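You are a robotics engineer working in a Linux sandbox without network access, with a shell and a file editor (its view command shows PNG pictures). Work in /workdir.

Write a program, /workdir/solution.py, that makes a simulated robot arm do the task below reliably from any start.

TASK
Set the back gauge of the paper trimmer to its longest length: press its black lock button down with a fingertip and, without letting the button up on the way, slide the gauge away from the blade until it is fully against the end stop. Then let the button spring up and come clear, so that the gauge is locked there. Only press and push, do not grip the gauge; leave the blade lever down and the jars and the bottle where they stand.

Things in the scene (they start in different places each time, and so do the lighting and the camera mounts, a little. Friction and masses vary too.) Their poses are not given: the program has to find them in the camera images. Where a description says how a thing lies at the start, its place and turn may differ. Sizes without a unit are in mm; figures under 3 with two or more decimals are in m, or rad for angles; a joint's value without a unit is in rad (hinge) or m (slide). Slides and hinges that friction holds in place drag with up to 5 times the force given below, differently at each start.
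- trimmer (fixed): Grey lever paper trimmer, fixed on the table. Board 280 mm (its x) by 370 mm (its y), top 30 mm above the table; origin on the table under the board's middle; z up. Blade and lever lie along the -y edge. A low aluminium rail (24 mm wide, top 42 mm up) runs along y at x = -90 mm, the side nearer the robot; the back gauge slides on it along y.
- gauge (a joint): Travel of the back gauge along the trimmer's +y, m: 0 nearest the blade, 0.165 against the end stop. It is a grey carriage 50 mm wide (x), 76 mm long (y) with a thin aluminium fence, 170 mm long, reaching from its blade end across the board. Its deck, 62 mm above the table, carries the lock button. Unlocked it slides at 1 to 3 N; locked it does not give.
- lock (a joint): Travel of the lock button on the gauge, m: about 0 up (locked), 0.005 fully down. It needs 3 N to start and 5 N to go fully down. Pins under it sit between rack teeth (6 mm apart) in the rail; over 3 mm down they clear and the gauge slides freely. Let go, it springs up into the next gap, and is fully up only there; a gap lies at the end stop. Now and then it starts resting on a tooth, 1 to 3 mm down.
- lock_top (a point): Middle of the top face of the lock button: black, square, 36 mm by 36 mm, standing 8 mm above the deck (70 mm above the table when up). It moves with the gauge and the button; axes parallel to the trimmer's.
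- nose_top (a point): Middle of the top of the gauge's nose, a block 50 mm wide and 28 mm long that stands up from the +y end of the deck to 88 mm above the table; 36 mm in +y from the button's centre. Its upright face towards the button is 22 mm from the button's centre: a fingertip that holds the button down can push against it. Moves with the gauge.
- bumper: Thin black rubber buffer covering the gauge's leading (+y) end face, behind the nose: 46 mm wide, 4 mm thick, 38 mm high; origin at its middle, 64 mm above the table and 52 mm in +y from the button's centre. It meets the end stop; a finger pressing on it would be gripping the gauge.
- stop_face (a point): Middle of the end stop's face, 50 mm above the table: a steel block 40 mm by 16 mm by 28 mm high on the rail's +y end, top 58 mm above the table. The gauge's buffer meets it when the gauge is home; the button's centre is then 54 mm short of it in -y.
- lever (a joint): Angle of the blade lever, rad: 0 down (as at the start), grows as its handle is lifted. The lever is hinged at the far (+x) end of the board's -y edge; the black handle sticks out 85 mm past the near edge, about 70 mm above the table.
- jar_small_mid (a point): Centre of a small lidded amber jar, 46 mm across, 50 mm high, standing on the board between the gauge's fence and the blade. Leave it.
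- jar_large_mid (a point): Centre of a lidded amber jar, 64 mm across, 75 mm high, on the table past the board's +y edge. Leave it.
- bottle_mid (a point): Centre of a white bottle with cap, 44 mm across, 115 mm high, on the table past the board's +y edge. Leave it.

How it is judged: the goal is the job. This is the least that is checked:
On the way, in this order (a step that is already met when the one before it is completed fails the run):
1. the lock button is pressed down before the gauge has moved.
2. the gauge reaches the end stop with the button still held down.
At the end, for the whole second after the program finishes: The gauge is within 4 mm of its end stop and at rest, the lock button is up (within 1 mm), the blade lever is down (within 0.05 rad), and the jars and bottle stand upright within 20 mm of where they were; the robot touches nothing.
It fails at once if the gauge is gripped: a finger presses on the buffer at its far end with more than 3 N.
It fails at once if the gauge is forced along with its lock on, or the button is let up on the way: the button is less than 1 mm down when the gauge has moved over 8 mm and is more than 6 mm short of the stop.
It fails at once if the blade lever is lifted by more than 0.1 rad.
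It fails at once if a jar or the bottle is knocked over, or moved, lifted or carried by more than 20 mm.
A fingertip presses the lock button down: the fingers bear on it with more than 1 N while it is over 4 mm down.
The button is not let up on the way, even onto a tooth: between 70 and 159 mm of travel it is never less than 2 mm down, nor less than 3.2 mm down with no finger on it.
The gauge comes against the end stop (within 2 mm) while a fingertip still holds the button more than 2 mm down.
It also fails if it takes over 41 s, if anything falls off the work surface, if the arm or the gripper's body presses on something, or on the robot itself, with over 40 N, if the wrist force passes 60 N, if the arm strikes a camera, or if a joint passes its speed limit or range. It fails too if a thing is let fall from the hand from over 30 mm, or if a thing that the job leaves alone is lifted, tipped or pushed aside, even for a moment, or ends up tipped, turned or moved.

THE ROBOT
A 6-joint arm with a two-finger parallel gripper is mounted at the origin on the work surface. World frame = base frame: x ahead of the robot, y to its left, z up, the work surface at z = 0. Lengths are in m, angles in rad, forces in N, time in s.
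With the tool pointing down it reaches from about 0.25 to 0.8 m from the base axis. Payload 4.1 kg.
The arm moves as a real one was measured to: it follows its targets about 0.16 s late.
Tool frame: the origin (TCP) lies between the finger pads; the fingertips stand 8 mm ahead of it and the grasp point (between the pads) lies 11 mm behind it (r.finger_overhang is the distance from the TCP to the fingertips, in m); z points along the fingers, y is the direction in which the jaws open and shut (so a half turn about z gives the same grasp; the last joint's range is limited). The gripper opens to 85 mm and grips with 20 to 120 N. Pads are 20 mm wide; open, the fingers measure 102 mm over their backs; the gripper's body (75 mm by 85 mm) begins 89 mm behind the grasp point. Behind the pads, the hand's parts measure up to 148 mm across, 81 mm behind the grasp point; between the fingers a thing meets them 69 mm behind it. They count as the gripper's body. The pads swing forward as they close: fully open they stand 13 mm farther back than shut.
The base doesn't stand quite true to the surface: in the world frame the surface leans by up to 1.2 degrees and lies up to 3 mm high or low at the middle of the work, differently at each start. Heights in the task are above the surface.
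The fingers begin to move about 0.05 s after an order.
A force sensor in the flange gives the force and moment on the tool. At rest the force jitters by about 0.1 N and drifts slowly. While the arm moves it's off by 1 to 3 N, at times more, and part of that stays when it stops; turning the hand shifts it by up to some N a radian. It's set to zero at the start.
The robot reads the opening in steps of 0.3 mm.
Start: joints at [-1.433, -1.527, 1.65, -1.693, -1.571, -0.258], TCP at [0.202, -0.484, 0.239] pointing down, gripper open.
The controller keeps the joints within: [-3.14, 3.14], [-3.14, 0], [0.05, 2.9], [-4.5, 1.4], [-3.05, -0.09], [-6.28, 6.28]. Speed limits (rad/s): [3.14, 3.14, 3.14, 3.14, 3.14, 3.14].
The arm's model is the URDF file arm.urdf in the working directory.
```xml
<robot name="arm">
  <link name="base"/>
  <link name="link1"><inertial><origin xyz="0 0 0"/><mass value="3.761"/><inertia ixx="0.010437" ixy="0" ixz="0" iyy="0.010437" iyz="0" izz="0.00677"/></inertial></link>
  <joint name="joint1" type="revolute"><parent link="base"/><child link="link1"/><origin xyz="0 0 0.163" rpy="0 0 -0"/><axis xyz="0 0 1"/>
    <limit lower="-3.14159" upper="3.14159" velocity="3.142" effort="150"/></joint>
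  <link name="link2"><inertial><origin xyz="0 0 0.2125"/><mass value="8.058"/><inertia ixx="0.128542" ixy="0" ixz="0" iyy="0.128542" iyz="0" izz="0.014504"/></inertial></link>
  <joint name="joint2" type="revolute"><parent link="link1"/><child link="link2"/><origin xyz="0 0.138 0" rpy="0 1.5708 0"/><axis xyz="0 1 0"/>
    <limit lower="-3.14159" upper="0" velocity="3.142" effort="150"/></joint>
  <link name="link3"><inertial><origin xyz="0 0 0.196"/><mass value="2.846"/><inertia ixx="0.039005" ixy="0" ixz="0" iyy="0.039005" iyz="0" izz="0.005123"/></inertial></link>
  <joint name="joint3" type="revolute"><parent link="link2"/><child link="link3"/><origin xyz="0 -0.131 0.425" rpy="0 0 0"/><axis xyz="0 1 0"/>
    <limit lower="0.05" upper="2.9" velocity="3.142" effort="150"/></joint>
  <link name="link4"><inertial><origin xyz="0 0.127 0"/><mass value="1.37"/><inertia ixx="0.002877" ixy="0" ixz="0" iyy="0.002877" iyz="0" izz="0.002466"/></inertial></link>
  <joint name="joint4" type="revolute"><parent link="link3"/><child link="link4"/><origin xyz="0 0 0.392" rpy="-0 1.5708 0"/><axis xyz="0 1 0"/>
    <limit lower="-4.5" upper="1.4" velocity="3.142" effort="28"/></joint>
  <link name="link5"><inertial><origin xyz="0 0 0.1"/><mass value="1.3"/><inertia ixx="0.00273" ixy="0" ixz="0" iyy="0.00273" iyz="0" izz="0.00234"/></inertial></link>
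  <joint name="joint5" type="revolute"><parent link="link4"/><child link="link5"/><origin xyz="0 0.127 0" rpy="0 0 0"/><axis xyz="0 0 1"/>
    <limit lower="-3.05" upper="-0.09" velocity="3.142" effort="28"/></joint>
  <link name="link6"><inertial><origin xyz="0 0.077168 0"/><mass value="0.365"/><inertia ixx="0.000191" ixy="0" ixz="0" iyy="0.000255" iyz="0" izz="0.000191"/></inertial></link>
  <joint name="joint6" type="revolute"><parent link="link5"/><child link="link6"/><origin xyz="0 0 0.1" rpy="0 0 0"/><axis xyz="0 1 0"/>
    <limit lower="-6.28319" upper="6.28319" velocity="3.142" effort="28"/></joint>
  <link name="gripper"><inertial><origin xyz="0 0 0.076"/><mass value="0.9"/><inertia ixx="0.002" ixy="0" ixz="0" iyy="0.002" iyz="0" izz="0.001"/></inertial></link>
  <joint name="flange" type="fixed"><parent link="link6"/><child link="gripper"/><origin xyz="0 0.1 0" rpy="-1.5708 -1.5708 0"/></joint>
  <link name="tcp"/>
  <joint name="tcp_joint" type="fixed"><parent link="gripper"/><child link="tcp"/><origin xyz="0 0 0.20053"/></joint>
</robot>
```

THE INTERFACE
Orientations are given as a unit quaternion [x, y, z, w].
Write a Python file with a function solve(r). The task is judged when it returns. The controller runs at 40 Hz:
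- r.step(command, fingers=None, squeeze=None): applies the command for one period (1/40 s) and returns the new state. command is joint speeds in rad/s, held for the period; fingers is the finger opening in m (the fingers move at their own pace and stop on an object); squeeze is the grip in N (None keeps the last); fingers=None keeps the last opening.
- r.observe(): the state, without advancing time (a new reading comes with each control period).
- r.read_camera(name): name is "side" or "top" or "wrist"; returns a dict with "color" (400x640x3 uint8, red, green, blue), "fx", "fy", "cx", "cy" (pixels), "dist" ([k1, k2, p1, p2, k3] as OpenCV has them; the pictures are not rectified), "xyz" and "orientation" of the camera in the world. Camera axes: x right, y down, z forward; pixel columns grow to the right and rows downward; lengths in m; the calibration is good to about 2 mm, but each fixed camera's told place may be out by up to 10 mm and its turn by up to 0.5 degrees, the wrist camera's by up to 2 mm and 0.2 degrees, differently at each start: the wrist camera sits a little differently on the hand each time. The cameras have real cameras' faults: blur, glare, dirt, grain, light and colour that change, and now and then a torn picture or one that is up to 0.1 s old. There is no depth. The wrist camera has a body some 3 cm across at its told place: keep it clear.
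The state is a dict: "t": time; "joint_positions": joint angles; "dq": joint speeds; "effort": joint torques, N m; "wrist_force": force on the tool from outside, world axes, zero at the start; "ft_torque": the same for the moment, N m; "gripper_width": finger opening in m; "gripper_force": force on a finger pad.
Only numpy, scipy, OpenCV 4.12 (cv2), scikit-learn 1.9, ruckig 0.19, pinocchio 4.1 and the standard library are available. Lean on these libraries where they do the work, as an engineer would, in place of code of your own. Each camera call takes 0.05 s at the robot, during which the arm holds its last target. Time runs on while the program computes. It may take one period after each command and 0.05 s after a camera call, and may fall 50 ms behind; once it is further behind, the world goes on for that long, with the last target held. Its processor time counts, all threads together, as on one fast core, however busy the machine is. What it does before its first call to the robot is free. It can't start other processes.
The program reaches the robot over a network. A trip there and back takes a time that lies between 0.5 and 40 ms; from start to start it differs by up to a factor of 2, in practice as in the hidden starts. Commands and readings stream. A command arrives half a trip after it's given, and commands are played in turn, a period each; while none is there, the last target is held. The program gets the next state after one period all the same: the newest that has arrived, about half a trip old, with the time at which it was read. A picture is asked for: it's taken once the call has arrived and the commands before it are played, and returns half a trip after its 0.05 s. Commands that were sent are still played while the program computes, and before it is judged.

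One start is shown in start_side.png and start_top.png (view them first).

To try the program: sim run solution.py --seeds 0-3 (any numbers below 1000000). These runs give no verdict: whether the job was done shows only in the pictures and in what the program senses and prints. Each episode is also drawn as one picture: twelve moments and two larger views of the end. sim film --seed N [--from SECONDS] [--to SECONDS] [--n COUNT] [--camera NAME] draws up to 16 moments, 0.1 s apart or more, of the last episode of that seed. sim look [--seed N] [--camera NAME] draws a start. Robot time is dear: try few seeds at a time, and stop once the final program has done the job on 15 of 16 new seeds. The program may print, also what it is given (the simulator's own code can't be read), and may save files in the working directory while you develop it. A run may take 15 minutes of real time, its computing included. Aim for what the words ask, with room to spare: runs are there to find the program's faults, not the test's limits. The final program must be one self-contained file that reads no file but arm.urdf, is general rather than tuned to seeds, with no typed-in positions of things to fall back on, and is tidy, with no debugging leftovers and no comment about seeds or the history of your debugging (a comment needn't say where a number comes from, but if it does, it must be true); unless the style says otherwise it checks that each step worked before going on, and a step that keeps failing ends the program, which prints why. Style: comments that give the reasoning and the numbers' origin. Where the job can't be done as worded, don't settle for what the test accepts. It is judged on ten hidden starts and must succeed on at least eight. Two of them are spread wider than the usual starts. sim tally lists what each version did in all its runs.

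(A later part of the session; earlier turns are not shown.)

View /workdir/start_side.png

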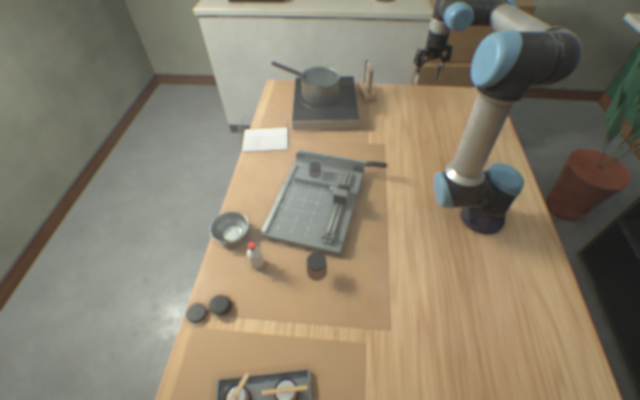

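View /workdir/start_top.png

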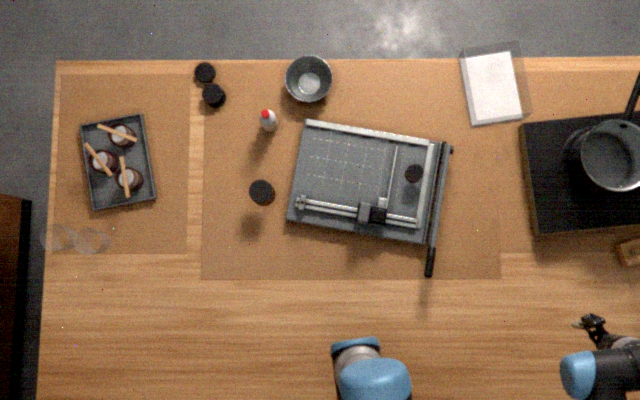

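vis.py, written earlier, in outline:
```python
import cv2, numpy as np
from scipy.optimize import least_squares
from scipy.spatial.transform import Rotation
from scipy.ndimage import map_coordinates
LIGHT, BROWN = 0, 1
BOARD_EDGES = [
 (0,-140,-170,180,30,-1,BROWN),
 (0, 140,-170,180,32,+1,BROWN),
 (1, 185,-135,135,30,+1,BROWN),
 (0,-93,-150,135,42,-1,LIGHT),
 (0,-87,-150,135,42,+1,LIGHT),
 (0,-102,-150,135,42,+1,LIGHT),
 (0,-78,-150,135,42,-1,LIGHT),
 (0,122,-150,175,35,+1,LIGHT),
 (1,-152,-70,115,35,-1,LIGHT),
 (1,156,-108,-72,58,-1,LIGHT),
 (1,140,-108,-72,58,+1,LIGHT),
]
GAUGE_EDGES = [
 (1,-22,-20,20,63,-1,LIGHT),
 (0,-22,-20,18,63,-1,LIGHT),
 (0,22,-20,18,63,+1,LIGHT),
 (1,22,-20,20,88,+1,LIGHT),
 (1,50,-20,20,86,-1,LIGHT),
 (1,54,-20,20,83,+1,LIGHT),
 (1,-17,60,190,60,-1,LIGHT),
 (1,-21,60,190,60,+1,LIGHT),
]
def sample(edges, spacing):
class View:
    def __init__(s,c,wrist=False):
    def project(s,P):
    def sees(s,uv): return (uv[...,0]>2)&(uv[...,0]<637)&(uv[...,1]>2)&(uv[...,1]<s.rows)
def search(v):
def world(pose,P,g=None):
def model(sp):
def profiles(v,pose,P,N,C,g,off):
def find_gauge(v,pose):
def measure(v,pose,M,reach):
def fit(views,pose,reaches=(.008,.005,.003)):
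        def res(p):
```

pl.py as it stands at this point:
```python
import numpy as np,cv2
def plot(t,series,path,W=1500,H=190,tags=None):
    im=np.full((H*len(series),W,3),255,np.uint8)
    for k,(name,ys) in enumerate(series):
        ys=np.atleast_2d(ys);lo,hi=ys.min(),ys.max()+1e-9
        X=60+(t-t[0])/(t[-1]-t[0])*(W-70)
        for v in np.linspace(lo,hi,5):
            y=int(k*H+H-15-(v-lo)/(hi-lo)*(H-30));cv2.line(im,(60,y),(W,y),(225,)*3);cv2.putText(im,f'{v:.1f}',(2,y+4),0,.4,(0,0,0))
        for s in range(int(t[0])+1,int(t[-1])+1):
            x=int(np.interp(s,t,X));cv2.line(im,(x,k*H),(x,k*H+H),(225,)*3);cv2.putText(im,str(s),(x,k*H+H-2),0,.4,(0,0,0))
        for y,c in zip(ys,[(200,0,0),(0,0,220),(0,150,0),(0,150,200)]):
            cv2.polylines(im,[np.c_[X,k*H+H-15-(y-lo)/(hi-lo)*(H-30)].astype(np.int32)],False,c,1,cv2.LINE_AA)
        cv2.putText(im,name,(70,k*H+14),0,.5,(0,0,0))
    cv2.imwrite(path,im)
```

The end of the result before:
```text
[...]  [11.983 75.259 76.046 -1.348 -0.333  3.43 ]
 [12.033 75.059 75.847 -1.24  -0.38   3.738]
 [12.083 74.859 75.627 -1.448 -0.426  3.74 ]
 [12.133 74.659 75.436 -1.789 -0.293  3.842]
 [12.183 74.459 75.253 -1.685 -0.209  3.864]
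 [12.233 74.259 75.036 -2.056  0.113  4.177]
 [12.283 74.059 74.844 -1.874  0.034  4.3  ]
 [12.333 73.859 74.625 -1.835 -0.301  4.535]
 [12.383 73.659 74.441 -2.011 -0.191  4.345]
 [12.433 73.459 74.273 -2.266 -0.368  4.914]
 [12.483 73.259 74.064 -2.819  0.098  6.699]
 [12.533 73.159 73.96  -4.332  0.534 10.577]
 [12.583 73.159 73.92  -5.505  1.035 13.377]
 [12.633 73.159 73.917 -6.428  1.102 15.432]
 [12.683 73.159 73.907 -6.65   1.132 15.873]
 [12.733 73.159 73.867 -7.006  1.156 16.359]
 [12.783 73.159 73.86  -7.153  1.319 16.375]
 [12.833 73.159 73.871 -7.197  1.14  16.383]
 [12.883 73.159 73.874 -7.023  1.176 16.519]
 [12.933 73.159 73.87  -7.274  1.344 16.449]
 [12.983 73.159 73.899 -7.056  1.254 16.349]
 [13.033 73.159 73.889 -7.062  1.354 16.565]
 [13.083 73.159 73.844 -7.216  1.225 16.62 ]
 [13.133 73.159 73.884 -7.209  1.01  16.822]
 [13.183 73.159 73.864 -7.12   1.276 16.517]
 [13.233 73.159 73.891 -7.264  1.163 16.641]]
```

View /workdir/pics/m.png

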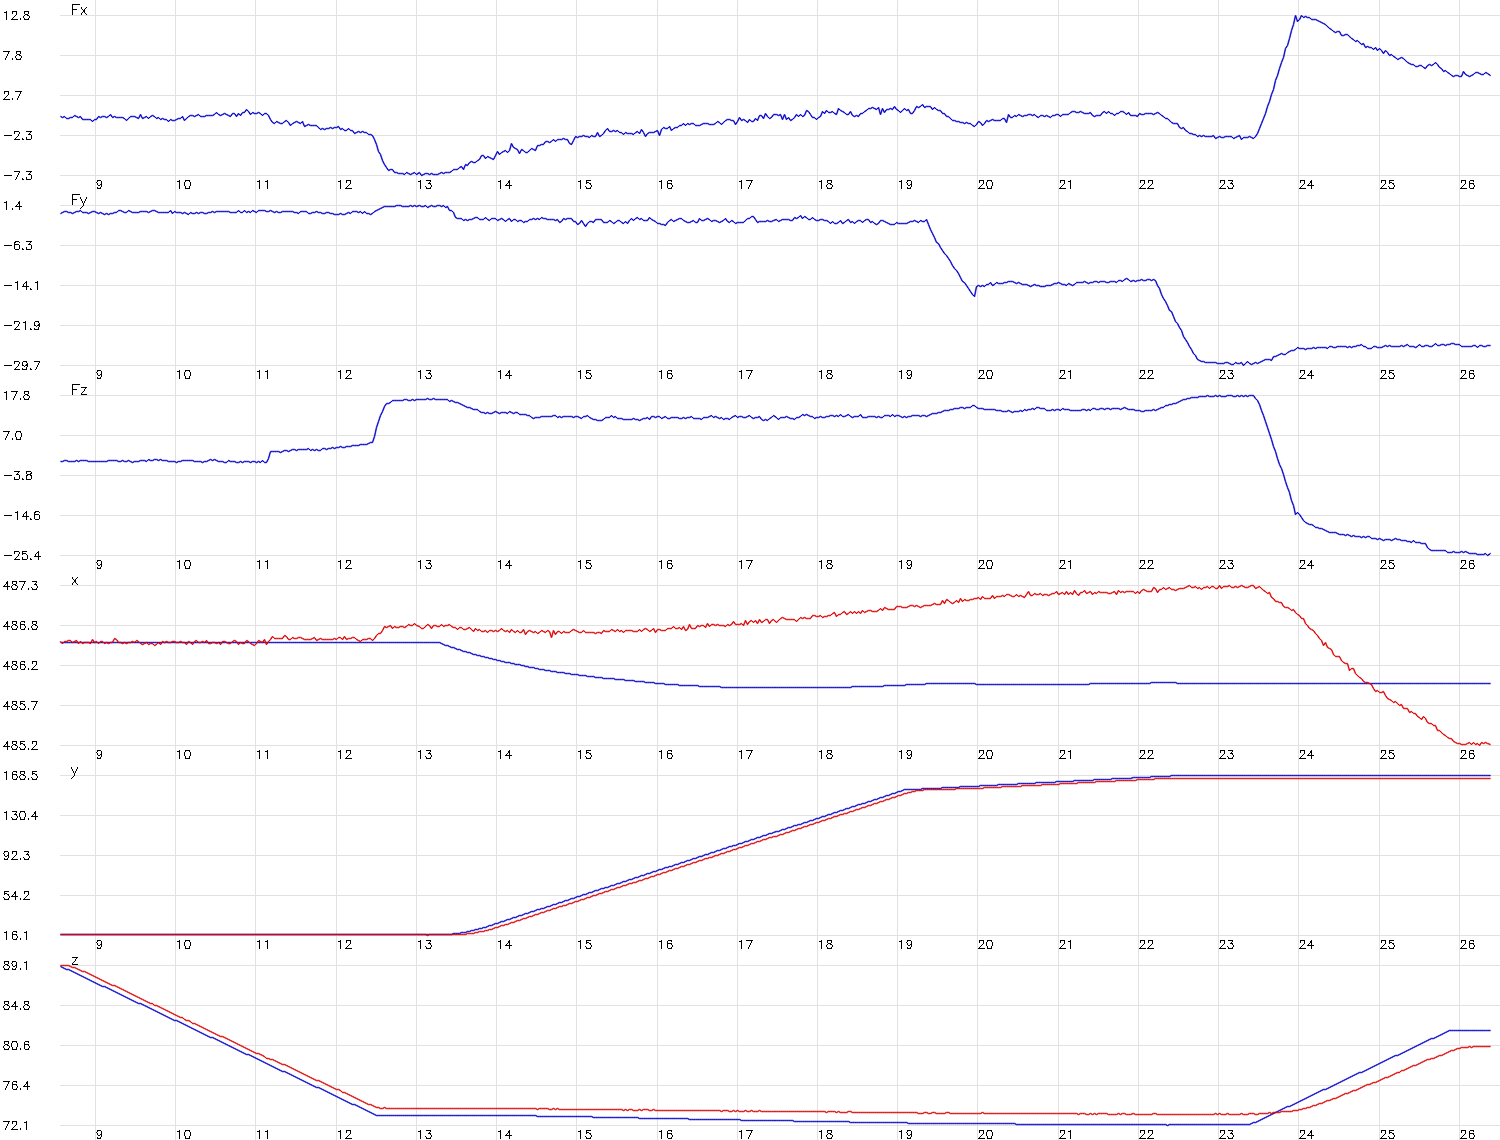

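```bash
cd /workdir; cat > t2.py <<'E'
from vis import *; import pickle,time
np.set_printoptions(precision=4,suppress=True,linewidth=170)
L,pics,pose,f0,A=pickle.load(open('data/exp.pkl','rb'))
vs=[View(c,True) for c in pics[1:]]
for v in vs[:2]: print(find_gauge(v,pose),fit([v],pose)[0])
pose,ms,M=fit(vs[:2],pose);print(pose)
for i,e in enumerate(BOARD_EDGES+GAUGE_EDGES):
    print(e,[(int((ok&(M[3]==i)).sum()),round(float(np.median(off[ok&(M[3]==i)]))*1000*e[5],2)) if (ok&(M[3]==i)).any() else None for ok,_,off in ms])
cv2.imwrite('pics/m.png',np.vstack([draw(v,p,3)[:660,400:1700] for v,p in zip(vs,[pose,pose,np.r_[pose[:6],.086]])]))
print((L[-1,8:11]-f0)@A)
E
python3 t2.py
```

View /workdir/pics/m.png

```text
(np.float64(-0.052999999999999964), np.float32(0.9102693), np.float32(0.28673562)) [ 0.5795  0.0163  0.0007 -0.0023  0.0174 -0.0896 -0.0519]
(np.float64(-0.055999999999999966), np.float32(0.945601), np.float32(0.39749032)) [ 0.5776 -0.0052  0.     -0.0089  0.0023 -0.0888 -0.0345]
[ 0.5796  0.0165  0.0002 -0.0046  0.0069 -0.0882 -0.0557]
(0, -140, -170, 180, 30, -1, 1) [(59, 0.5), (35, 0.25)]
(0, 140, -170, 180, 32, 1, 1) [(59, -0.75), (35, 0.25)]
(1, 185, -135, 135, 30, 1, 1) [(46, 0.75), None]
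(0, -93, -150, 135, 42, -1, 0) [(33, 0.75), (19, 0.25)]
(0, -87, -150, 135, 42, 1, 0) [(33, -0.25), (19, -0.5)]
(0, -102, -150, 135, 42, 1, 0) [(33, 0.5), (19, -0.25)]
(0, -78, -150, 135, 42, -1, 0) [(33, 0.25), (19, -0.75)]
(0, 122, -150, 175, 35, 1, 0) [(55, 0.5), (36, -0.25)]
(1, -152, -70, 115, 35, -1, 0) [(26, -1.38), None]
(1, 156, -108, -72, 58, -1, 0) [(7, -0.75), None]
(1, 140, -108, -72, 58, 1, 0) [(7, 0.0), None]
(1, -22, -20, 20, 63, -1, 0) [(6, 2.0), (14, -0.5)]
(0, -22, -20, 18, 63, -1, 0) [(13, 0.5), (13, 0.25)]
(0, 22, -20, 18, 63, 1, 0) [(13, -0.25), (13, -0.5)]
(1, 22, -20, 20, 88, 1, 0) [None, (14, -0.25)]
(1, 50, -20, 20, 86, -1, 0) [(5, 2.75), (14, 0.25)]
(1, 54, -20, 20, 83, 1, 0) [(2, 2.38), (14, -0.25)]
(1, -17, 60, 190, 60, -1, 0) [(23, 2.5), (44, -0.25)]
(1, -21, 60, 190, 60, 1, 0) [(23, 2.25), (44, -0.75)]
[-0.0772  0.3479 -0.5837]
```

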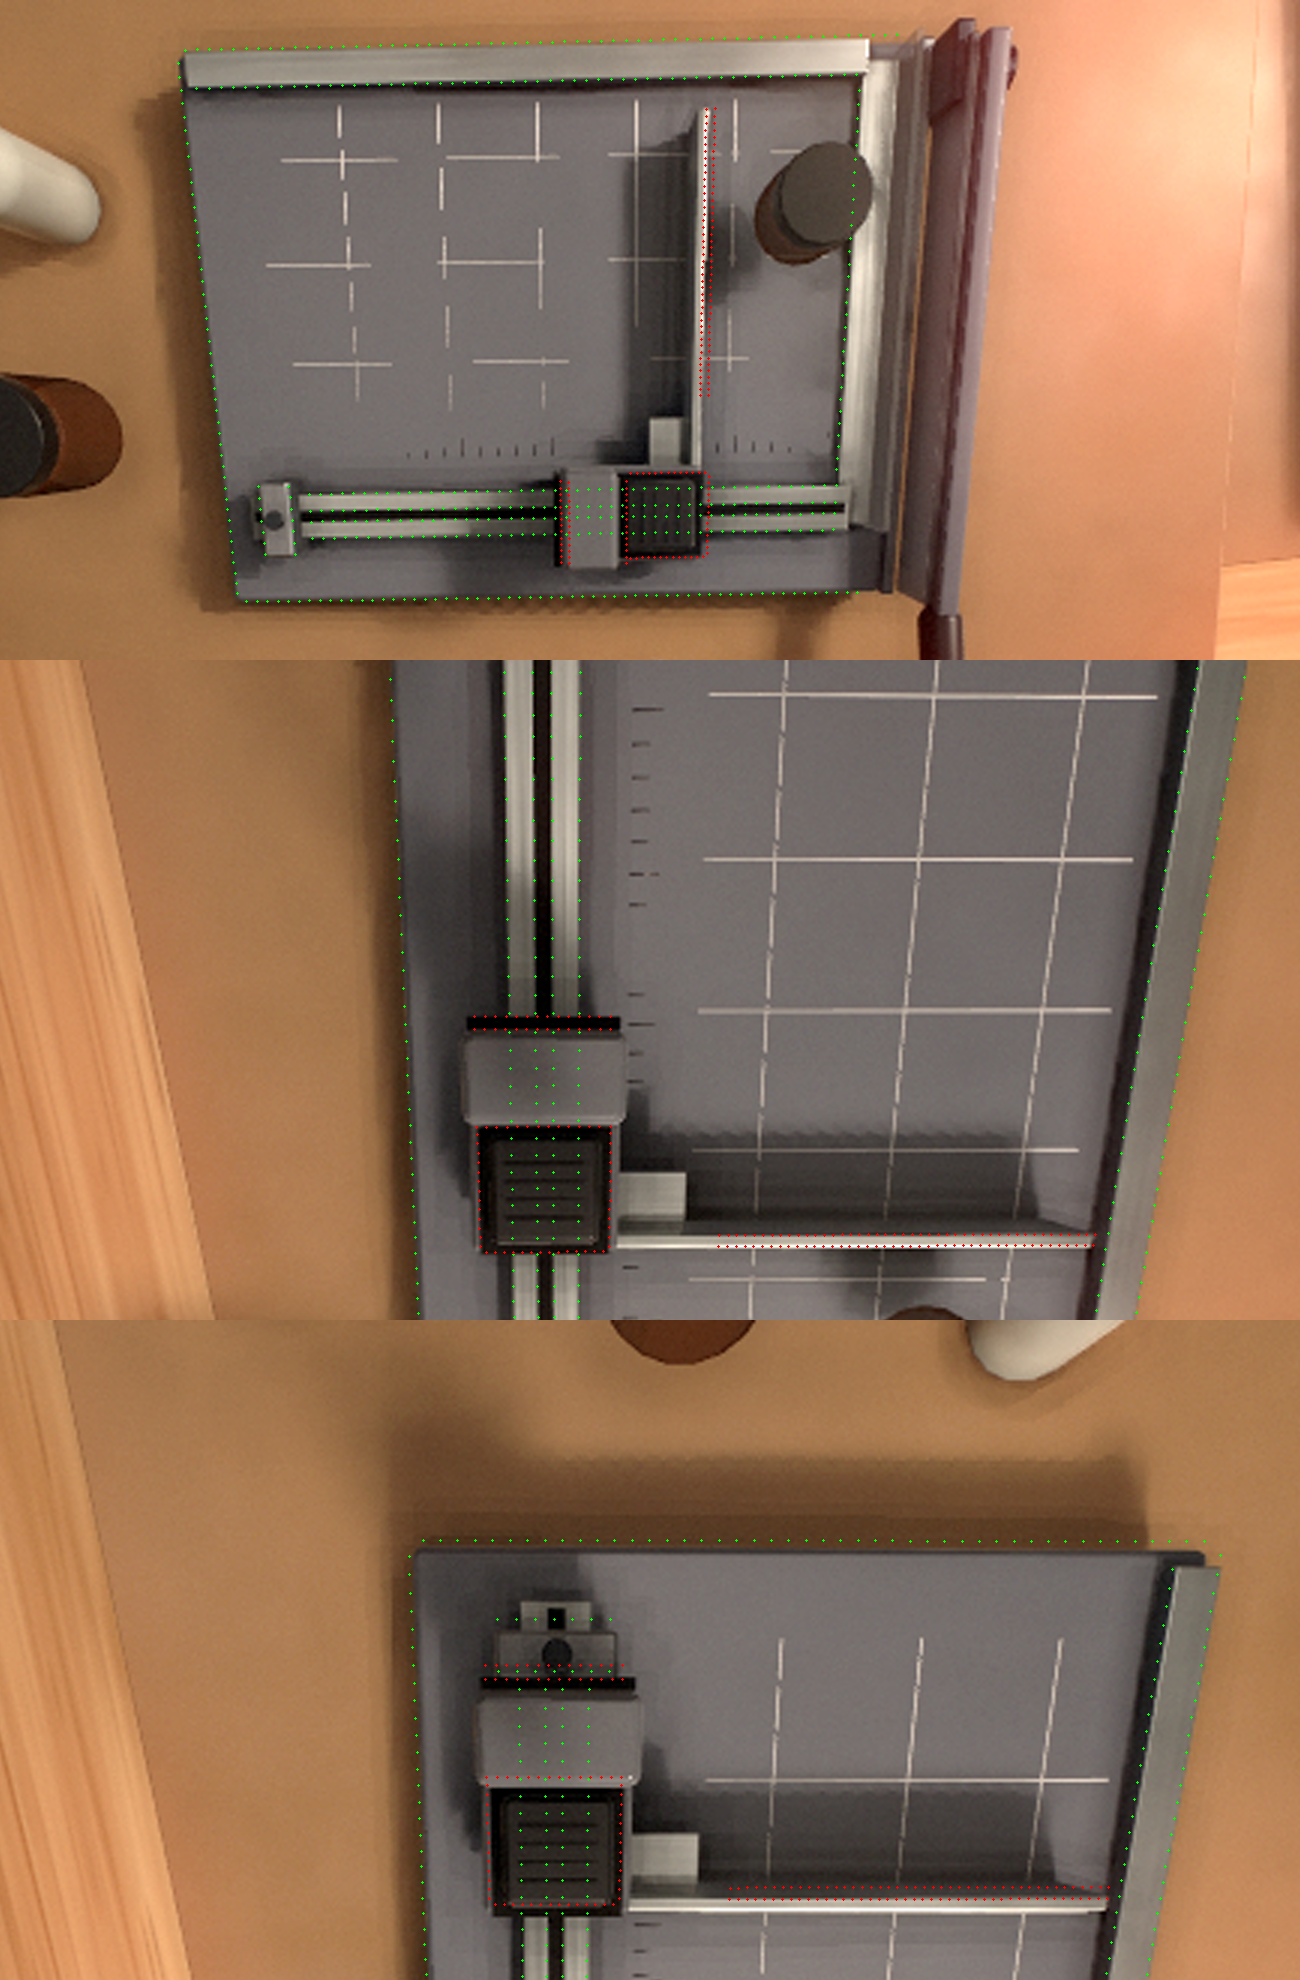

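```bash
cd /workdir; cat > solution.py <<'E'
"""Slide the paper trimmer's back gauge to its end stop and leave it locked there.

1. Find the trimmer in a fixed camera by matching a model of its edges, then measure it and the
   gauge with the wrist camera.
2. Press the lock button with the tips of the shut fingers until it bottoms out.
3. Slide along the rail under force control, so that the button stays down although the table
   leans, until the end stop is felt.
4. Ease the push, let the button rise, feel that it is fully up, and see that the gauge is home.

Units are m, rad, N and s, but for the edge tables, which are in mm.
"""
from dataclasses import dataclass

import cv2
import numpy as np
import pinocchio as pin
from ruckig import InputParameter, Ruckig, Trajectory
from scipy.ndimage import map_coordinates
from scipy.optimize import least_squares
from scipy.spatial.transform import Rotation

DT = 1 / 40
DEADLINE = 40.0       # the task allows 41 s
SETTLE = 0.35         # the arm follows 0.16 s late, and the network adds up to 0.04 s

# The trimmer in its own frame, from the task's description.
RAIL_X = -0.090
BUTTON_Z = 0.070
BUTTON_STROKE = 0.005
GAUGE_TRAVEL = 0.165
NOSE_Y = 0.036        # from the button's centre to the middle of the nose
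NOSE_GAP = 0.012      # from a fingertip on the button's centre to the nose: 22 mm less half a pad
MAX_DRAG = 15.0       # five times the gauge's nominal 3 N
# The button's y with the gauge home: 54 mm short of the stop's face, which the wrist camera
# measured at y = 140 mm.
HOME_Y = 0.086

# Forces and speeds in contact. Pressing on the gauge, the arm was measured to give way by about
# 20 N/mm vertically and 10 N/mm sideways. The gains make that a bandwidth of 2 rad/s, which
# leaves a wide stability margin at 0.2 s of delay.
SIDE_GAIN = 2e-4      # m/s per N
PRESS_GAIN = 1e-4     # m/s per N
TOUCH_FORCE = 1.5     # half the button's preload
BOTTOM_FORCE = 9.0    # well over the 5 N of the full stroke; the arm's lag adds about 7 N
HOLD_FORCE = 14.0     # 5 N, with room for the sensor's error (3 N) and the table's lean (5 N)
STOP_FORCE = 10.0     # the rise over the sliding drag that means the end stop
SEAT_FORCE = 5.0      # keeps the gauge on the stop, despite sensor error, while the button rises
JAM_FORCE = MAX_DRAG + STOP_FORCE
FEEL_SPEED = 0.004
SLIDE_SPEED = 0.025
CREEP_SPEED = 0.005   # the lag then adds no more than 10 N at the stop


class StepFailed(Exception):
    """A step did not have the effect it should have had."""


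# ---------------------------------------------------------------------------------------- vision

# Straight edges that show from above: (axis the edge is square to, place on that axis, start,
# end, height, direction along that axis in which the channel grows, channel). The outlines of the
# board, rail, stop, nose and buffer are from the description; the rest was measured in
# wrist-camera pictures.
X, Y = 0, 1
LIGHT, BROWN = 0, 1   # brightness; red over blue, which tells the table from the grey trimmer
BOARD_EDGES = [
    (X, -140, -170, 180, 30, -1, BROWN),    # board outline
    (X, 140, -170, 180, 30, +1, BROWN),
    (Y, 185, -135, 135, 30, +1, BROWN),
    (X, -102, -150, 135, 42, +1, LIGHT),    # rail
    (X, -78, -150, 135, 42, -1, LIGHT),
    (X, -92.5, -150, 135, 42, -1, LIGHT),   # dark groove in the rail
    (X, -87.5, -150, 135, 42, +1, LIGHT),
    (X, 122, -150, 175, 35, +1, LIGHT),     # ruler along the far side
    (Y, -152, -70, 115, 35, -1, LIGHT),     # clamp strip along the blade
    (Y, 140, -108, -72, 58, +1, LIGHT),     # end stop
    (Y, 156, -108, -72, 58, -1, LIGHT),
]
GAUGE_EDGES = [                             # x and y from the button's centre
    (Y, -22, -20, 20, 63, -1, LIGHT),       # black surround of the button
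    (X, -22, -20, 18, 63, -1, LIGHT),
    (X, 22, -20, 18, 63, +1, LIGHT),
    (Y, 22, -20, 20, 88, +1, LIGHT),        # nose
    (Y, 50, -20, 20, 86, -1, LIGHT),        # buffer
    (Y, 54, -20, 20, 83, +1, LIGHT),
    (Y, -21, 60, 190, 60, +1, LIGHT),       # top of the fence
    (Y, -17, 60, 190, 60, -1, LIGHT),
]


class Edges:
    """Points along model edges, each with its normal (towards the higher value) and channel."""

    def __init__(self, table, spacing):
        points, normals, channels = [], [], []
        for axis, place, start, end, height, sign, channel in table:
            for s in np.linspace(start, end, int((end - start) / spacing) + 1):
                points.append((place, s, height) if axis == X else (s, place, height))
                normals.append(sign * np.eye(3)[axis])
                channels.append(channel)
        self.points = np.array(points) / 1000
        self.normals = np.array(normals)
        self.channels = np.array(channels)


BOARD = Edges(BOARD_EDGES, 5)
GAUGE = Edges(GAUGE_EDGES, 3)


@dataclass
class Trimmer:
    """The trimmer's pose in the world, and the button's y in the trimmer's frame."""
    origin: np.ndarray
    angles: np.ndarray
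    button_y: float = 0.0

    @property
    def axes(self):
        return Rotation.from_euler("xyz", self.angles).as_matrix()

    @property
    def remaining(self):
        return HOME_Y - self.button_y

    def world(self, points):
        return np.asarray(points) @ self.axes.T + self.origin

    def place(self, edges):
        """The world points and normals of the board's or the gauge's edges."""
        shift = [RAIL_X, self.button_y, 0] if edges is GAUGE else 0
        return self.world(edges.points + shift), edges.normals @ self.axes.T


class View:
    """A camera picture, reduced to the two channels in which edges are sought."""

    def __init__(self, r, name):
        # The median of three pictures drops a torn one and some of the grain.
        shots = [r.read_camera(name) for _ in range(3)]
        colour = np.sort([shot["color"] for shot in shots], axis=0)[1]
        colour = cv2.GaussianBlur(colour.astype(np.float32), (0, 0), 0.7)
        # Logarithms make an edge's strength independent of exposure and white balance; the
        # offset keeps the grain in black areas from counting as edges.
        colour += 10
        self.channels = [np.log(colour.mean(axis=2)), 2 * np.log(colour[..., 0] / colour[..., 2])]
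        self.camera = shots[-1]
        self.axes = Rotation.from_quat(self.camera["orientation"]).as_matrix()
        height, width = colour.shape[:2]
        # The shut fingers reach up to about row 220 of the wrist camera's picture.
        self.corner = np.array([width - 3, 212 if name == "wrist" else height - 3])

    def project(self, points):
        c = self.camera
        local = (points - c["xyz"]) @ self.axes
        x, y = local[..., 0] / local[..., 2], local[..., 1] / local[..., 2]
        k1, k2, p1, p2, k3 = c["dist"]
        r2 = x * x + y * y
        radial = 1 + r2 * (k1 + r2 * (k2 + r2 * k3))
        u = x * radial + 2 * p1 * x * y + p2 * (r2 + 2 * x * x)
        v = y * radial + 2 * p2 * x * y + p1 * (r2 + 2 * y * y)
        return np.stack([c["fx"] * u + c["cx"], c["fy"] * v + c["cy"]], axis=-1)

    def shows(self, pixels):
        return ((pixels > 2) & (pixels < self.corner)).all(axis=-1)

    def profiles(self, trimmer, edges, offsets):
        """Pixels and channel values at the given offsets across every edge point."""
        points, normals = trimmer.place(edges)
        pixels = self.project(points[:, None] + normals[:, None] * offsets[:, None])
        values = np.empty(pixels.shape[:2])
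        for index, channel in enumerate(self.channels):
            own = edges.channels == index
            values[own] = map_coordinates(channel, [pixels[own, :, 1], pixels[own, :, 0]],
                                          order=1, mode="nearest")
        return pixels, values


def search_board(view, centre, half_size, yaws):
    """Try every place in a rectangle at every yaw; return the best pose and its score (0 to 1).

    The picture is laid flat on the board's plane and its gradients are capped in strength, so
    that an edge washed out by glare counts nearly as much as a crisp one.
    """
    cell, radius = 0.003, 80    # 80 cells cover the board's half diagonal
    xs, ys = (c + cell * np.arange(-n, n + 1)
              for c, n in zip(centre, (np.array(half_size) / cell).astype(int) + radius))
    grid = np.stack(np.meshgrid(xs, ys, [0.035], indexing="ij"), axis=-1)[:, :, 0]
    pixels = view.project(grid).astype(np.float32)
    fields = []
    for channel in view.channels:
        flat = cv2.remap(channel, pixels, None, cv2.INTER_LINEAR, borderMode=cv2.BORDER_REPLICATE)
        gradient = np.stack(np.gradient(cv2.GaussianBlur(flat, (0, 0), 0.7)), axis=-1)
        fields.append(gradient / np.hypot(np.linalg.norm(gradient, axis=-1, keepdims=True), 0.03))
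    field = (np.concatenate(fields, axis=-1) * view.shows(pixels)[..., None]).astype(np.float32)

    best, best_score = None, -np.inf
    for yaw in yaws:
        trimmer = Trimmer(np.zeros(3), np.array([0, 0, yaw]))
        points, normals = trimmer.place(BOARD)
        rows, columns = np.rint(points[:, :2].T / cell).astype(int) + radius
        template = np.zeros((2 * radius + 1, 2 * radius + 1, 4), np.float32)
        for axis in (X, Y):
            np.add.at(template, (rows, columns, 2 * BOARD.channels + axis), normals[:, axis])
        scores = cv2.matchTemplate(field, template, cv2.TM_CCORR) / len(points)
        _, score, _, (column, row) = cv2.minMaxLoc(scores)
        if score > best_score:
            trimmer.origin[:2] = xs[row + radius], ys[column + radius]
            best, best_score = trimmer, score
    return best, best_score


def search_gauge(view, trimmer):
    """The trimmer with its gauge at the place along the rail that best fits the picture."""
    def score(candidate):
        _, values = view.profiles(candidate, GAUGE, np.array([-0.002, 0.002]))
        return np.tanh((values[:, 1] - values[:, 0]) / 0.3).mean()

    places = np.arange(HOME_Y - GAUGE_TRAVEL - 0.01, HOME_Y + 0.01, 0.001)
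    return max((Trimmer(trimmer.origin, trimmer.angles, y) for y in places), key=score)


def match_edges(view, trimmer, edges, reach):
    """Seek each edge point within reach: (should be in sight, was found, its pixel)."""
    step = 0.00025
    offsets = np.arange(-reach, reach + step / 2, step)
    pixels, values = view.profiles(trimmer, edges, offsets)
    slopes = np.gradient(values, step, axis=1)
    peak = slopes.argmax(axis=1)
    in_sight = view.shows(pixels).all(axis=1)
    if edges is BOARD:          # the carriage hides what lies under it
        x, y, _ = (edges.points - [RAIL_X, trimmer.button_y, 0]).T
        in_sight &= ~((abs(x) < 0.025) & (y > -0.030) & (y < 0.062))
    # A real edge is a peak inside the range, steeper than the grain (1.5 % per mm).
    found = in_sight & (peak > 0) & (peak < len(offsets) - 1) & (slopes.max(axis=1) > 15)
    return in_sight, found, pixels[np.arange(len(peak)), peak]


def fit_trimmer(view, trimmer):
    """Refine pose and gauge on the picture's edges; also return the share of edges found."""
    def unpack(p):
        return Trimmer(p[:3], p[3:6], p[6])

    def residuals(p, matches):
        # The table's height and lean (a few mm, up to 1.2 degrees) enter as weak priors.
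        errors = [p[2:5] / [0.004, 0.012, 0.012]]
        for edges, (_, found, pixels) in matches:
            points, normals = (a[found] for a in unpack(p).place(edges))
            model = view.project(points)
            along = view.project(points + 0.001 * np.cross(normals, [0, 0, 1])) - model
            along /= np.linalg.norm(along, axis=1, keepdims=True)
            miss = pixels[found] - model
            errors.append(miss[:, 0] * along[:, 1] - miss[:, 1] * along[:, 0])
        return np.concatenate(errors)

    p = np.r_[trimmer.origin, trimmer.angles, trimmer.button_y]
    for reach in (0.007, 0.004, 0.003):
        matches = [(e, match_edges(view, unpack(p), e, reach)) for e in (BOARD, GAUGE)]
        p = least_squares(residuals, p, args=(matches,), loss="soft_l1", f_scale=0.5,
                          x_scale=0.01, max_nfev=20).x
    matches = [match_edges(view, unpack(p), e, 0.002) for e in (BOARD, GAUGE)]
    return unpack(p), min(found.sum() / max(in_sight.sum(), 1) for in_sight, found, _ in matches)


# ------------------------------------------------------------------------------------------- arm

class Arm:
    """Moves the tips of the shut fingers, pointing down, and reads the force on them."""

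    def __init__(self, r, model):
        self.r, self.model, self.data = r, model, model.createData()
        self.frame = model.getFrameId("tcp")
        self.state = r.observe()
        self.overhang = np.array([0, 0, r.finger_overhang])
        self.q = np.array(self.state["joint_positions"])   # the controller's target
        self.force_zero = np.zeros(3)
        tool = self.tool_pose(self.q)
        self.camera_offset = tool.actInv(np.array(r.read_camera("wrist")["xyz"])) - self.overhang

    def tool_pose(self, q):
        pin.framesForwardKinematics(self.model, self.data, q)
        return self.data.oMf[self.frame].copy()

    @property
    def time(self):
        return self.r.observe()["t"]

    @property
    def target(self):
        """Where the fingertips are told to be."""
        return self.tool_pose(self.q).act(self.overhang)

    @property
    def tip(self):
        """Where the fingertips are; unlike the target, this shows the arm yielding to a load."""
        return self.tool_pose(np.array(self.state["joint_positions"])).act(self.overhang)

    @property
    def force(self):
        return np.array(self.state["wrist_force"]) - self.force_zero

    def solve_ik(self, tip, rotation):
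        q = self.q.copy()
        for _ in range(60):
            tool = self.tool_pose(q)
            error = np.r_[tip - rotation @ self.overhang - tool.translation,
                          pin.log3(rotation @ tool.rotation.T)]
            if abs(error).max() < 1e-7:
                if (q > self.model.lowerPositionLimit).all() and \
                        (q < self.model.upperPositionLimit).all():
                    return q
                break
            jacobian = pin.computeFrameJacobian(self.model, self.data, q, self.frame,
                                                pin.LOCAL_WORLD_ALIGNED)
            change = np.linalg.solve(jacobian, error)
            q += change / max(1, abs(change).max() / 0.2)   # short steps keep the arm's posture
        raise StepFailed(f"the point {np.round(tip, 3)} is out of reach")

    def step(self, q):
        self.state = self.r.step((q - self.q) / DT, fingers=0.0, squeeze=60)
        self.q = q

    def hold(self, duration):
        for _ in range(round(duration / DT)):
            self.step(self.q)

    def glide(self, velocity):
        """One period at a fingertip velocity."""
        self.step(self.solve_ik(self.target + velocity * DT, self.tool_pose(self.q).rotation))

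    @staticmethod
    def profile(start, goal, speed, acceleration):
        """Samples, a period apart, of a straight jerk-limited move from rest to rest."""
        distance = np.linalg.norm(goal - start)
        move, trajectory = InputParameter(1), Trajectory(1)
        move.target_position = [distance]
        move.max_velocity, move.max_acceleration = [speed], [acceleration]
        move.max_jerk = [5 * acceleration]
        Ruckig(1).calculate(move, trajectory)
        for t in np.arange(DT, trajectory.duration, DT):
            yield start + (goal - start) * trajectory.at_time(t)[0][0] / distance
        yield goal

    def swing_to(self, tip, rotation):
        """A joint move, for use high above the table; under half the joints' speed limit."""
        for q in self.profile(self.q, self.solve_ik(tip, rotation), 1.5, 3.0):
            self.step(q)

    def move_to(self, tip, speed=0.3, rotation=None):
        """A straight move; a new rotation is blended in on the way."""
        start, first = self.target, self.tool_pose(self.q).rotation
        turn = np.zeros(3) if rotation is None else pin.log3(rotation @ first.T)
        lever = 0.2     # weighs the turn against the distance, m per rad
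        for p in self.profile(np.r_[start, 0, 0, 0], np.r_[tip, lever * turn], speed, 0.8):
            self.step(self.solve_ik(p[:3], pin.exp3(p[3:] / lever) @ first))

    def zero_force(self):
        """Moving and turning the hand shift the sensor by several N, so zero it before contact."""
        self.hold(SETTLE - 4 * DT)
        readings = []
        for _ in range(6):
            self.step(self.q)
            readings.append(self.state["wrist_force"])
        self.force_zero = np.mean(readings, axis=0)


# ------------------------------------------------------------------------------------------- job

def hand_rotation(trimmer):
    """Fingers down, with the tool's x along the rail.

    The push then runs along the fingers' hinges, where they cannot fold, and the wrist camera
    looks ahead to the end stop.
    """
    return Rotation.from_euler("xz", [np.pi, trimmer.angles[2] + np.pi / 2]).as_matrix()


def find_trimmer(r):
    """A rough pose from a fixed camera, searching all that the arm can reach ahead of it."""
    for name in ("top", "side", "top"):
        view = View(r, name)
        # The rail's side faces the robot, which bounds the yaw.
        trimmer, score = search_board(view, (0.55, 0), (0.3, 0.45),
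                                      np.radians(np.arange(-75, 76, 2.5)))
        # In the top camera the trimmer scores about 0.8, and wrong poses stay under 0.4.
        if score > 0.45:
            return search_gauge(view, trimmer)
    raise StepFailed("the trimmer was not found in the fixed cameras")


def measure_trimmer(arm, rough, viewpoints):
    """Measure trimmer and gauge with the wrist camera from the first viewpoint that serves.

    Viewpoints are in the trimmer's frame; a second one moves glare and dirt off the edges.
    """
    rotation = hand_rotation(rough)
    for viewpoint in viewpoints:
        arm.swing_to(rough.world(viewpoint) - rotation @ arm.camera_offset, rotation)
        arm.hold(SETTLE + 0.1)      # a picture may be 0.1 s old
        view = View(arm.r, "wrist")
        # The fixed cameras' errors of place and turn come to 25 mm at the table.
        trimmer, _ = search_board(view, rough.origin[:2], (0.045, 0.045),
                                  rough.angles[2] + np.radians(np.arange(-5, 5.1, 1)))
        trimmer, share = fit_trimmer(view, search_gauge(view, trimmer))
        if share > 0.5:
            return trimmer
    raise StepFailed("the wrist camera could not make out the trimmer and its gauge")


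def feel_down(arm, force, floor):
    """Go down until the fingertips bear the given force, and return their height."""
    while arm.force[2] < force:
        if arm.target[2] < floor:
            raise StepFailed("the fingertips did not meet the lock button")
        arm.glide(np.array([0, 0, -FEEL_SPEED]))
    return arm.tip[2]


def press_button(arm, trimmer):
    """Press the button to the bottom of its stroke, and check that it is the button."""
    button = trimmer.world([RAIL_X, trimmer.button_y, BUTTON_Z])
    margin = 0.010      # for the camera's error in height
    arm.move_to(button + [0, 0, margin], rotation=hand_rotation(trimmer))
    arm.zero_force()
    if arm.state["gripper_width"] > 0.002:
        raise StepFailed("the fingers did not shut")
    floor = button[2] - BUTTON_STROKE - margin
    top = feel_down(arm, TOUCH_FORCE, floor)
    bottom = feel_down(arm, BOTTOM_FORCE, floor)
    # Even from a tooth the button has 2 mm to go; something rigid would give under 0.5 mm.
    if top - bottom < 0.001:
        raise StepFailed("what the fingertips pressed did not give like the lock button")
    print(f"button pressed through {1000 * (top - bottom):.1f} mm")


def hold_button(arm, axes, speed):
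    """One period at a speed along the rail, regulating the press and yielding sideways."""
    side, _, press = arm.force @ axes
    arm.glide(axes @ [SIDE_GAIN * side, speed, PRESS_GAIN * (press - HOLD_FORCE)])


def slide_to_stop(arm, trimmer):
    """Slide the gauge, button held, until the end stop is felt where it was seen.

    Friction on the button may carry the gauge, or the fingertips may slip on to the nose and
    push that; so they meet the stop after the gauge's remaining travel plus up to NOSE_GAP.
    """
    axes = trimmer.axes
    rail = axes[:, 1]
    margin = 0.005      # for the camera's error along the rail
    start, speed, drags = arm.tip, 0.0, []
    give_up = min(arm.time + trimmer.remaining / SLIDE_SPEED + 9, DEADLINE - 3)
    while arm.time < give_up:
        _, back, press = arm.force @ axes
        left = trimmer.remaining - (arm.tip - start) @ rail
        if left > margin:
            drags.append(-back)
            if -back > JAM_FORCE:
                raise StepFailed(f"the gauge jammed {1000 * left:.0f} mm short of the stop")
        else:
            # A slide of under a second does not tell the drag, so assume the worst.
            drag = np.median(drags) if len(drags) * DT > 1 else MAX_DRAG
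            if -back > max(drag, 0) + STOP_FORCE:
                print(f"end stop felt after {1000 * (trimmer.remaining - left):.1f} mm, "
                      f"drag {drag:.1f} N")
                return
            if left < -(NOSE_GAP + 2 * margin):
                raise StepFailed("the end stop was not felt where it was seen")
        # Brake so as to be creeping before the stop can come. It is the target that must be
        # slow by then, as the arm still covers all the way to it.
        room = trimmer.remaining - margin - (arm.target - start) @ rail
        acceleration = 0.06
        speed = min(speed + acceleration * DT, SLIDE_SPEED,
                    np.sqrt(CREEP_SPEED ** 2 + 2 * acceleration * max(room, 0)))
        if press < BOTTOM_FORCE - 1:    # wait for the press to recover before the button can rise
            speed = 0.0
        hold_button(arm, axes, speed)
    raise StepFailed("the gauge did not reach the end stop in time")


def release_button(arm, trimmer):
    """Let the button rise with the gauge kept on the stop; return how far it rose."""
    axes = trimmer.axes
    # Ease the push first, or the fingers would rub hard on the nose on their way up.
    for _ in range(round(1.0 / DT)):
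        hold_button(arm, axes, SIDE_GAIN * (arm.force @ axes[:, 1] + SEAT_FORCE))
    bottom = arm.tip[2]
    arm.move_to(arm.target + axes[:, 2] * (BUTTON_STROKE + 0.004), speed=0.010)
    arm.hold(SETTLE / 2)
    # Away from the nose, a light touch finds the button's height.
    arm.move_to(arm.target - axes[:, 1] * 0.003, speed=0.02)
    arm.zero_force()
    return feel_down(arm, TOUCH_FORCE, bottom - 0.002) - bottom


def come_clear(arm):
    """Straight up, to well above the nose and the small jar."""
    arm.move_to(arm.target + [0, 0, 0.05])


def set_gauge(arm):
    rough = find_trimmer(arm.r)
    # From 0.55 m up the whole board fits into the part of the picture that the hand leaves free.
    trimmer = measure_trimmer(arm, rough, [(-0.05, 0.0, 0.55), (-0.11, 0.03, 0.48)])
    while True:
        print(f"gauge seen {1000 * trimmer.remaining:.1f} mm from the end stop")
        try:
            press_button(arm, trimmer)
            slide_to_stop(arm, trimmer)
            rise = release_button(arm, trimmer)
            print(f"button rose {1000 * rise:.1f} mm")
            # On a tooth the button stays at least 1 mm down.
            fault = None if rise > BUTTON_STROKE - 0.0006 else "the button did not come fully up"
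        except StepFailed as failure:
            fault = str(failure)
        come_clear(arm)

        # Look from over the nose, so that it hides neither the button nor the stop. If the gauge
        # may be anywhere on the rail, take in the whole board again.
        over_home = [(RAIL_X, HOME_Y + NOSE_Y, 0.36), (RAIL_X + 0.05, HOME_Y + NOSE_Y, 0.42)]
        trimmer = measure_trimmer(arm, trimmer, [(-0.05, 0.02, 0.55)] if fault else over_home)
        if not fault and trimmer.remaining > 0.003:     # half way to the rack's next gap
            fault = f"the gauge stands {1000 * trimmer.remaining:.1f} mm short of the stop"
        if not fault:
            print(f"done: gauge locked, seen {1000 * trimmer.remaining:.1f} mm from the end stop")
            return
        # Pressing, seating, releasing and looking take up to 15 s besides the slide itself.
        if arm.time + 15 + trimmer.remaining / SLIDE_SPEED > DEADLINE:
            raise StepFailed(f"{fault}, and there is no time for another try")
        print(f"trying again: {fault}")


def solve(r):
    model = pin.buildModelFromUrdf("arm.urdf")
    try:
        set_gauge(Arm(r, model))
    except StepFailed as failure:
        print(f"stopped: {failure}")
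E
cat > wrap.py <<'E'

_solve=solve
def solve(r):
    import pickle,os
    log=[];pics=[];fits=[]
    global fit_trimmer,search_board
    _f=fit_trimmer;_s=search_board
    def fit_trimmer(v,t):
        o=_f(v,t);fits.append((len(pics)-1,np.r_[o[0].origin,o[0].angles,o[0].button_y],o[1]));print('  fit',round(r.observe()['t'],1),np.round(fits[-1][1],4),round(o[1],2));return o
    def search_board(*a):
        o=_s(*a);print('  search',np.round(o[0].origin[:2],3),round(o[0].angles[2],3),round(o[1],2));return o
    A=[]
    _i=Arm.__init__
    def init(s,*a): _i(s,*a);A.append(s)
    Arm.__init__=init
    class W:
        finger_overhang=r.finger_overhang
        def observe(s):return r.observe()
        def read_camera(s,n):
            c=r.read_camera(n);pics.append((n,c));return c
        def step(s,*a,**k):
            o=r.step(*a,**k);log.append(np.r_[o['t'],A[0].q,o['joint_positions'],np.array(o['wrist_force'])-A[0].force_zero]);return o
    _solve(W())
    n=f'data/run_{abs(hash(tuple(np.round(pics[1][1]["xyz"],6))))%10**6}.pkl';print('  ',n)
    pickle.dump((np.array(log),pics,fits),open(n,'wb'))
E
cat > show.py <<'E'
import sys,pickle,numpy as np,pinocchio as pin,cv2
from pl import plot
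from solution import *
m=pin.buildModelFromUrdf('arm.urdf');d=m.createData();FR=m.getFrameId('tcp')
def tip(q): pin.framesForwardKinematics(m,d,q);return d.oMf[FR].act(np.array([0,0,.008]))
def load(n):
    L,pics,fits=pickle.load(open(n,'rb'));p=fits[0][1];T=Trimmer(p[:3],p[3:6],p[6])
    c=(np.array([tip(q) for q in L[:,1:7]])-T.origin)@T.axes*1e3;a=(np.array([tip(q) for q in L[:,7:13]])-T.origin)@T.axes*1e3
    return L[:,0],c,a,L[:,13:16]@T.axes,pics,fits
if __name__=='__main__':
    t,c,a,F,pics,fits=load(sys.argv[1]);k=np.where(a[:,2]<80)[0];k=slice(k[0]+15,k[-1])
    plot(t[k],[('Fx',F[k,0]),('Fy',F[k,1]),('Fz',F[k,2]),('x',[c[k,0],a[k,0]]),('y',[c[k,1],a[k,1]]),('z',[c[k,2],a[k,2]])],'pics/m.png')
E
cat solution.py wrap.py > dev.py; sim run dev.py --seeds 2-3
```

```text
seed 2: ran (24.2 s, 1.09 s of it while the program computed)
  peaks (forces smoothed over 0.04 s; joint_speed as a share of its limit): {'wrist_N': 18.38, 'joint_speed': 0.4}
  printed:
      search [ 0.535 -0.006] 0.087 0.8
      search [ 0.523 -0.006] 0.087 0.73
      fit 3.9 [ 5.246e-01 -8.300e-03 -4.000e-04  1.100e-02 -1.300e-03  7.920e-02
     -3.730e-02] 0.95
    gauge seen 123.3 mm from the end stop
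    button pressed through 2.2 mm
    end stop felt after 124.1 mm, drag 3.0 N
    button rose 5.2 mm
      search [ 0.525 -0.005] 0.079 0.32
      fit 22.9 [ 5.255e-01 -7.800e-03 -3.000e-04  1.520e-02 -1.630e-02  7.760e-02
      8.580e-02] 0.98
    done: gauge locked, seen 0.2 mm from the end stop
       data/run_282631.pkl
seed 3: ran (24.98 s, 1.07 s of it while the program computed)
  peaks (forces smoothed over 0.04 s; joint_speed as a share of its limit): {'wrist_N': 23.32, 'joint_speed': 0.39}
  printed:
      search [ 0.565 -0.084] -0.349 0.83
      search [ 0.562 -0.075] -0.332 0.81
      fit 3.7 [ 0.5646 -0.0735 -0.0007  0.007  -0.0178 -0.3313 -0.0589] 0.93
    gauge seen 144.9 mm from the end stop
    button pressed through 5.2 mm
    end stop felt after 145.6 mm, drag 3.4 N
    button rose 5.3 mm
      search [ 0.565 -0.071] -0.331 0.33
      fit 23.7 [ 0.5667 -0.0728 -0.0011  0.0113 -0.0282 -0.3316  0.0853] 0.96
    done: gauge locked, seen 0.7 mm from the end stop
       data/run_959023.pkl
seed 2 drawn, picture: /workdir/pics/film_4_2.png
seed 3 drawn, picture: /workdir/pics/film_4_3.png
2 run
```

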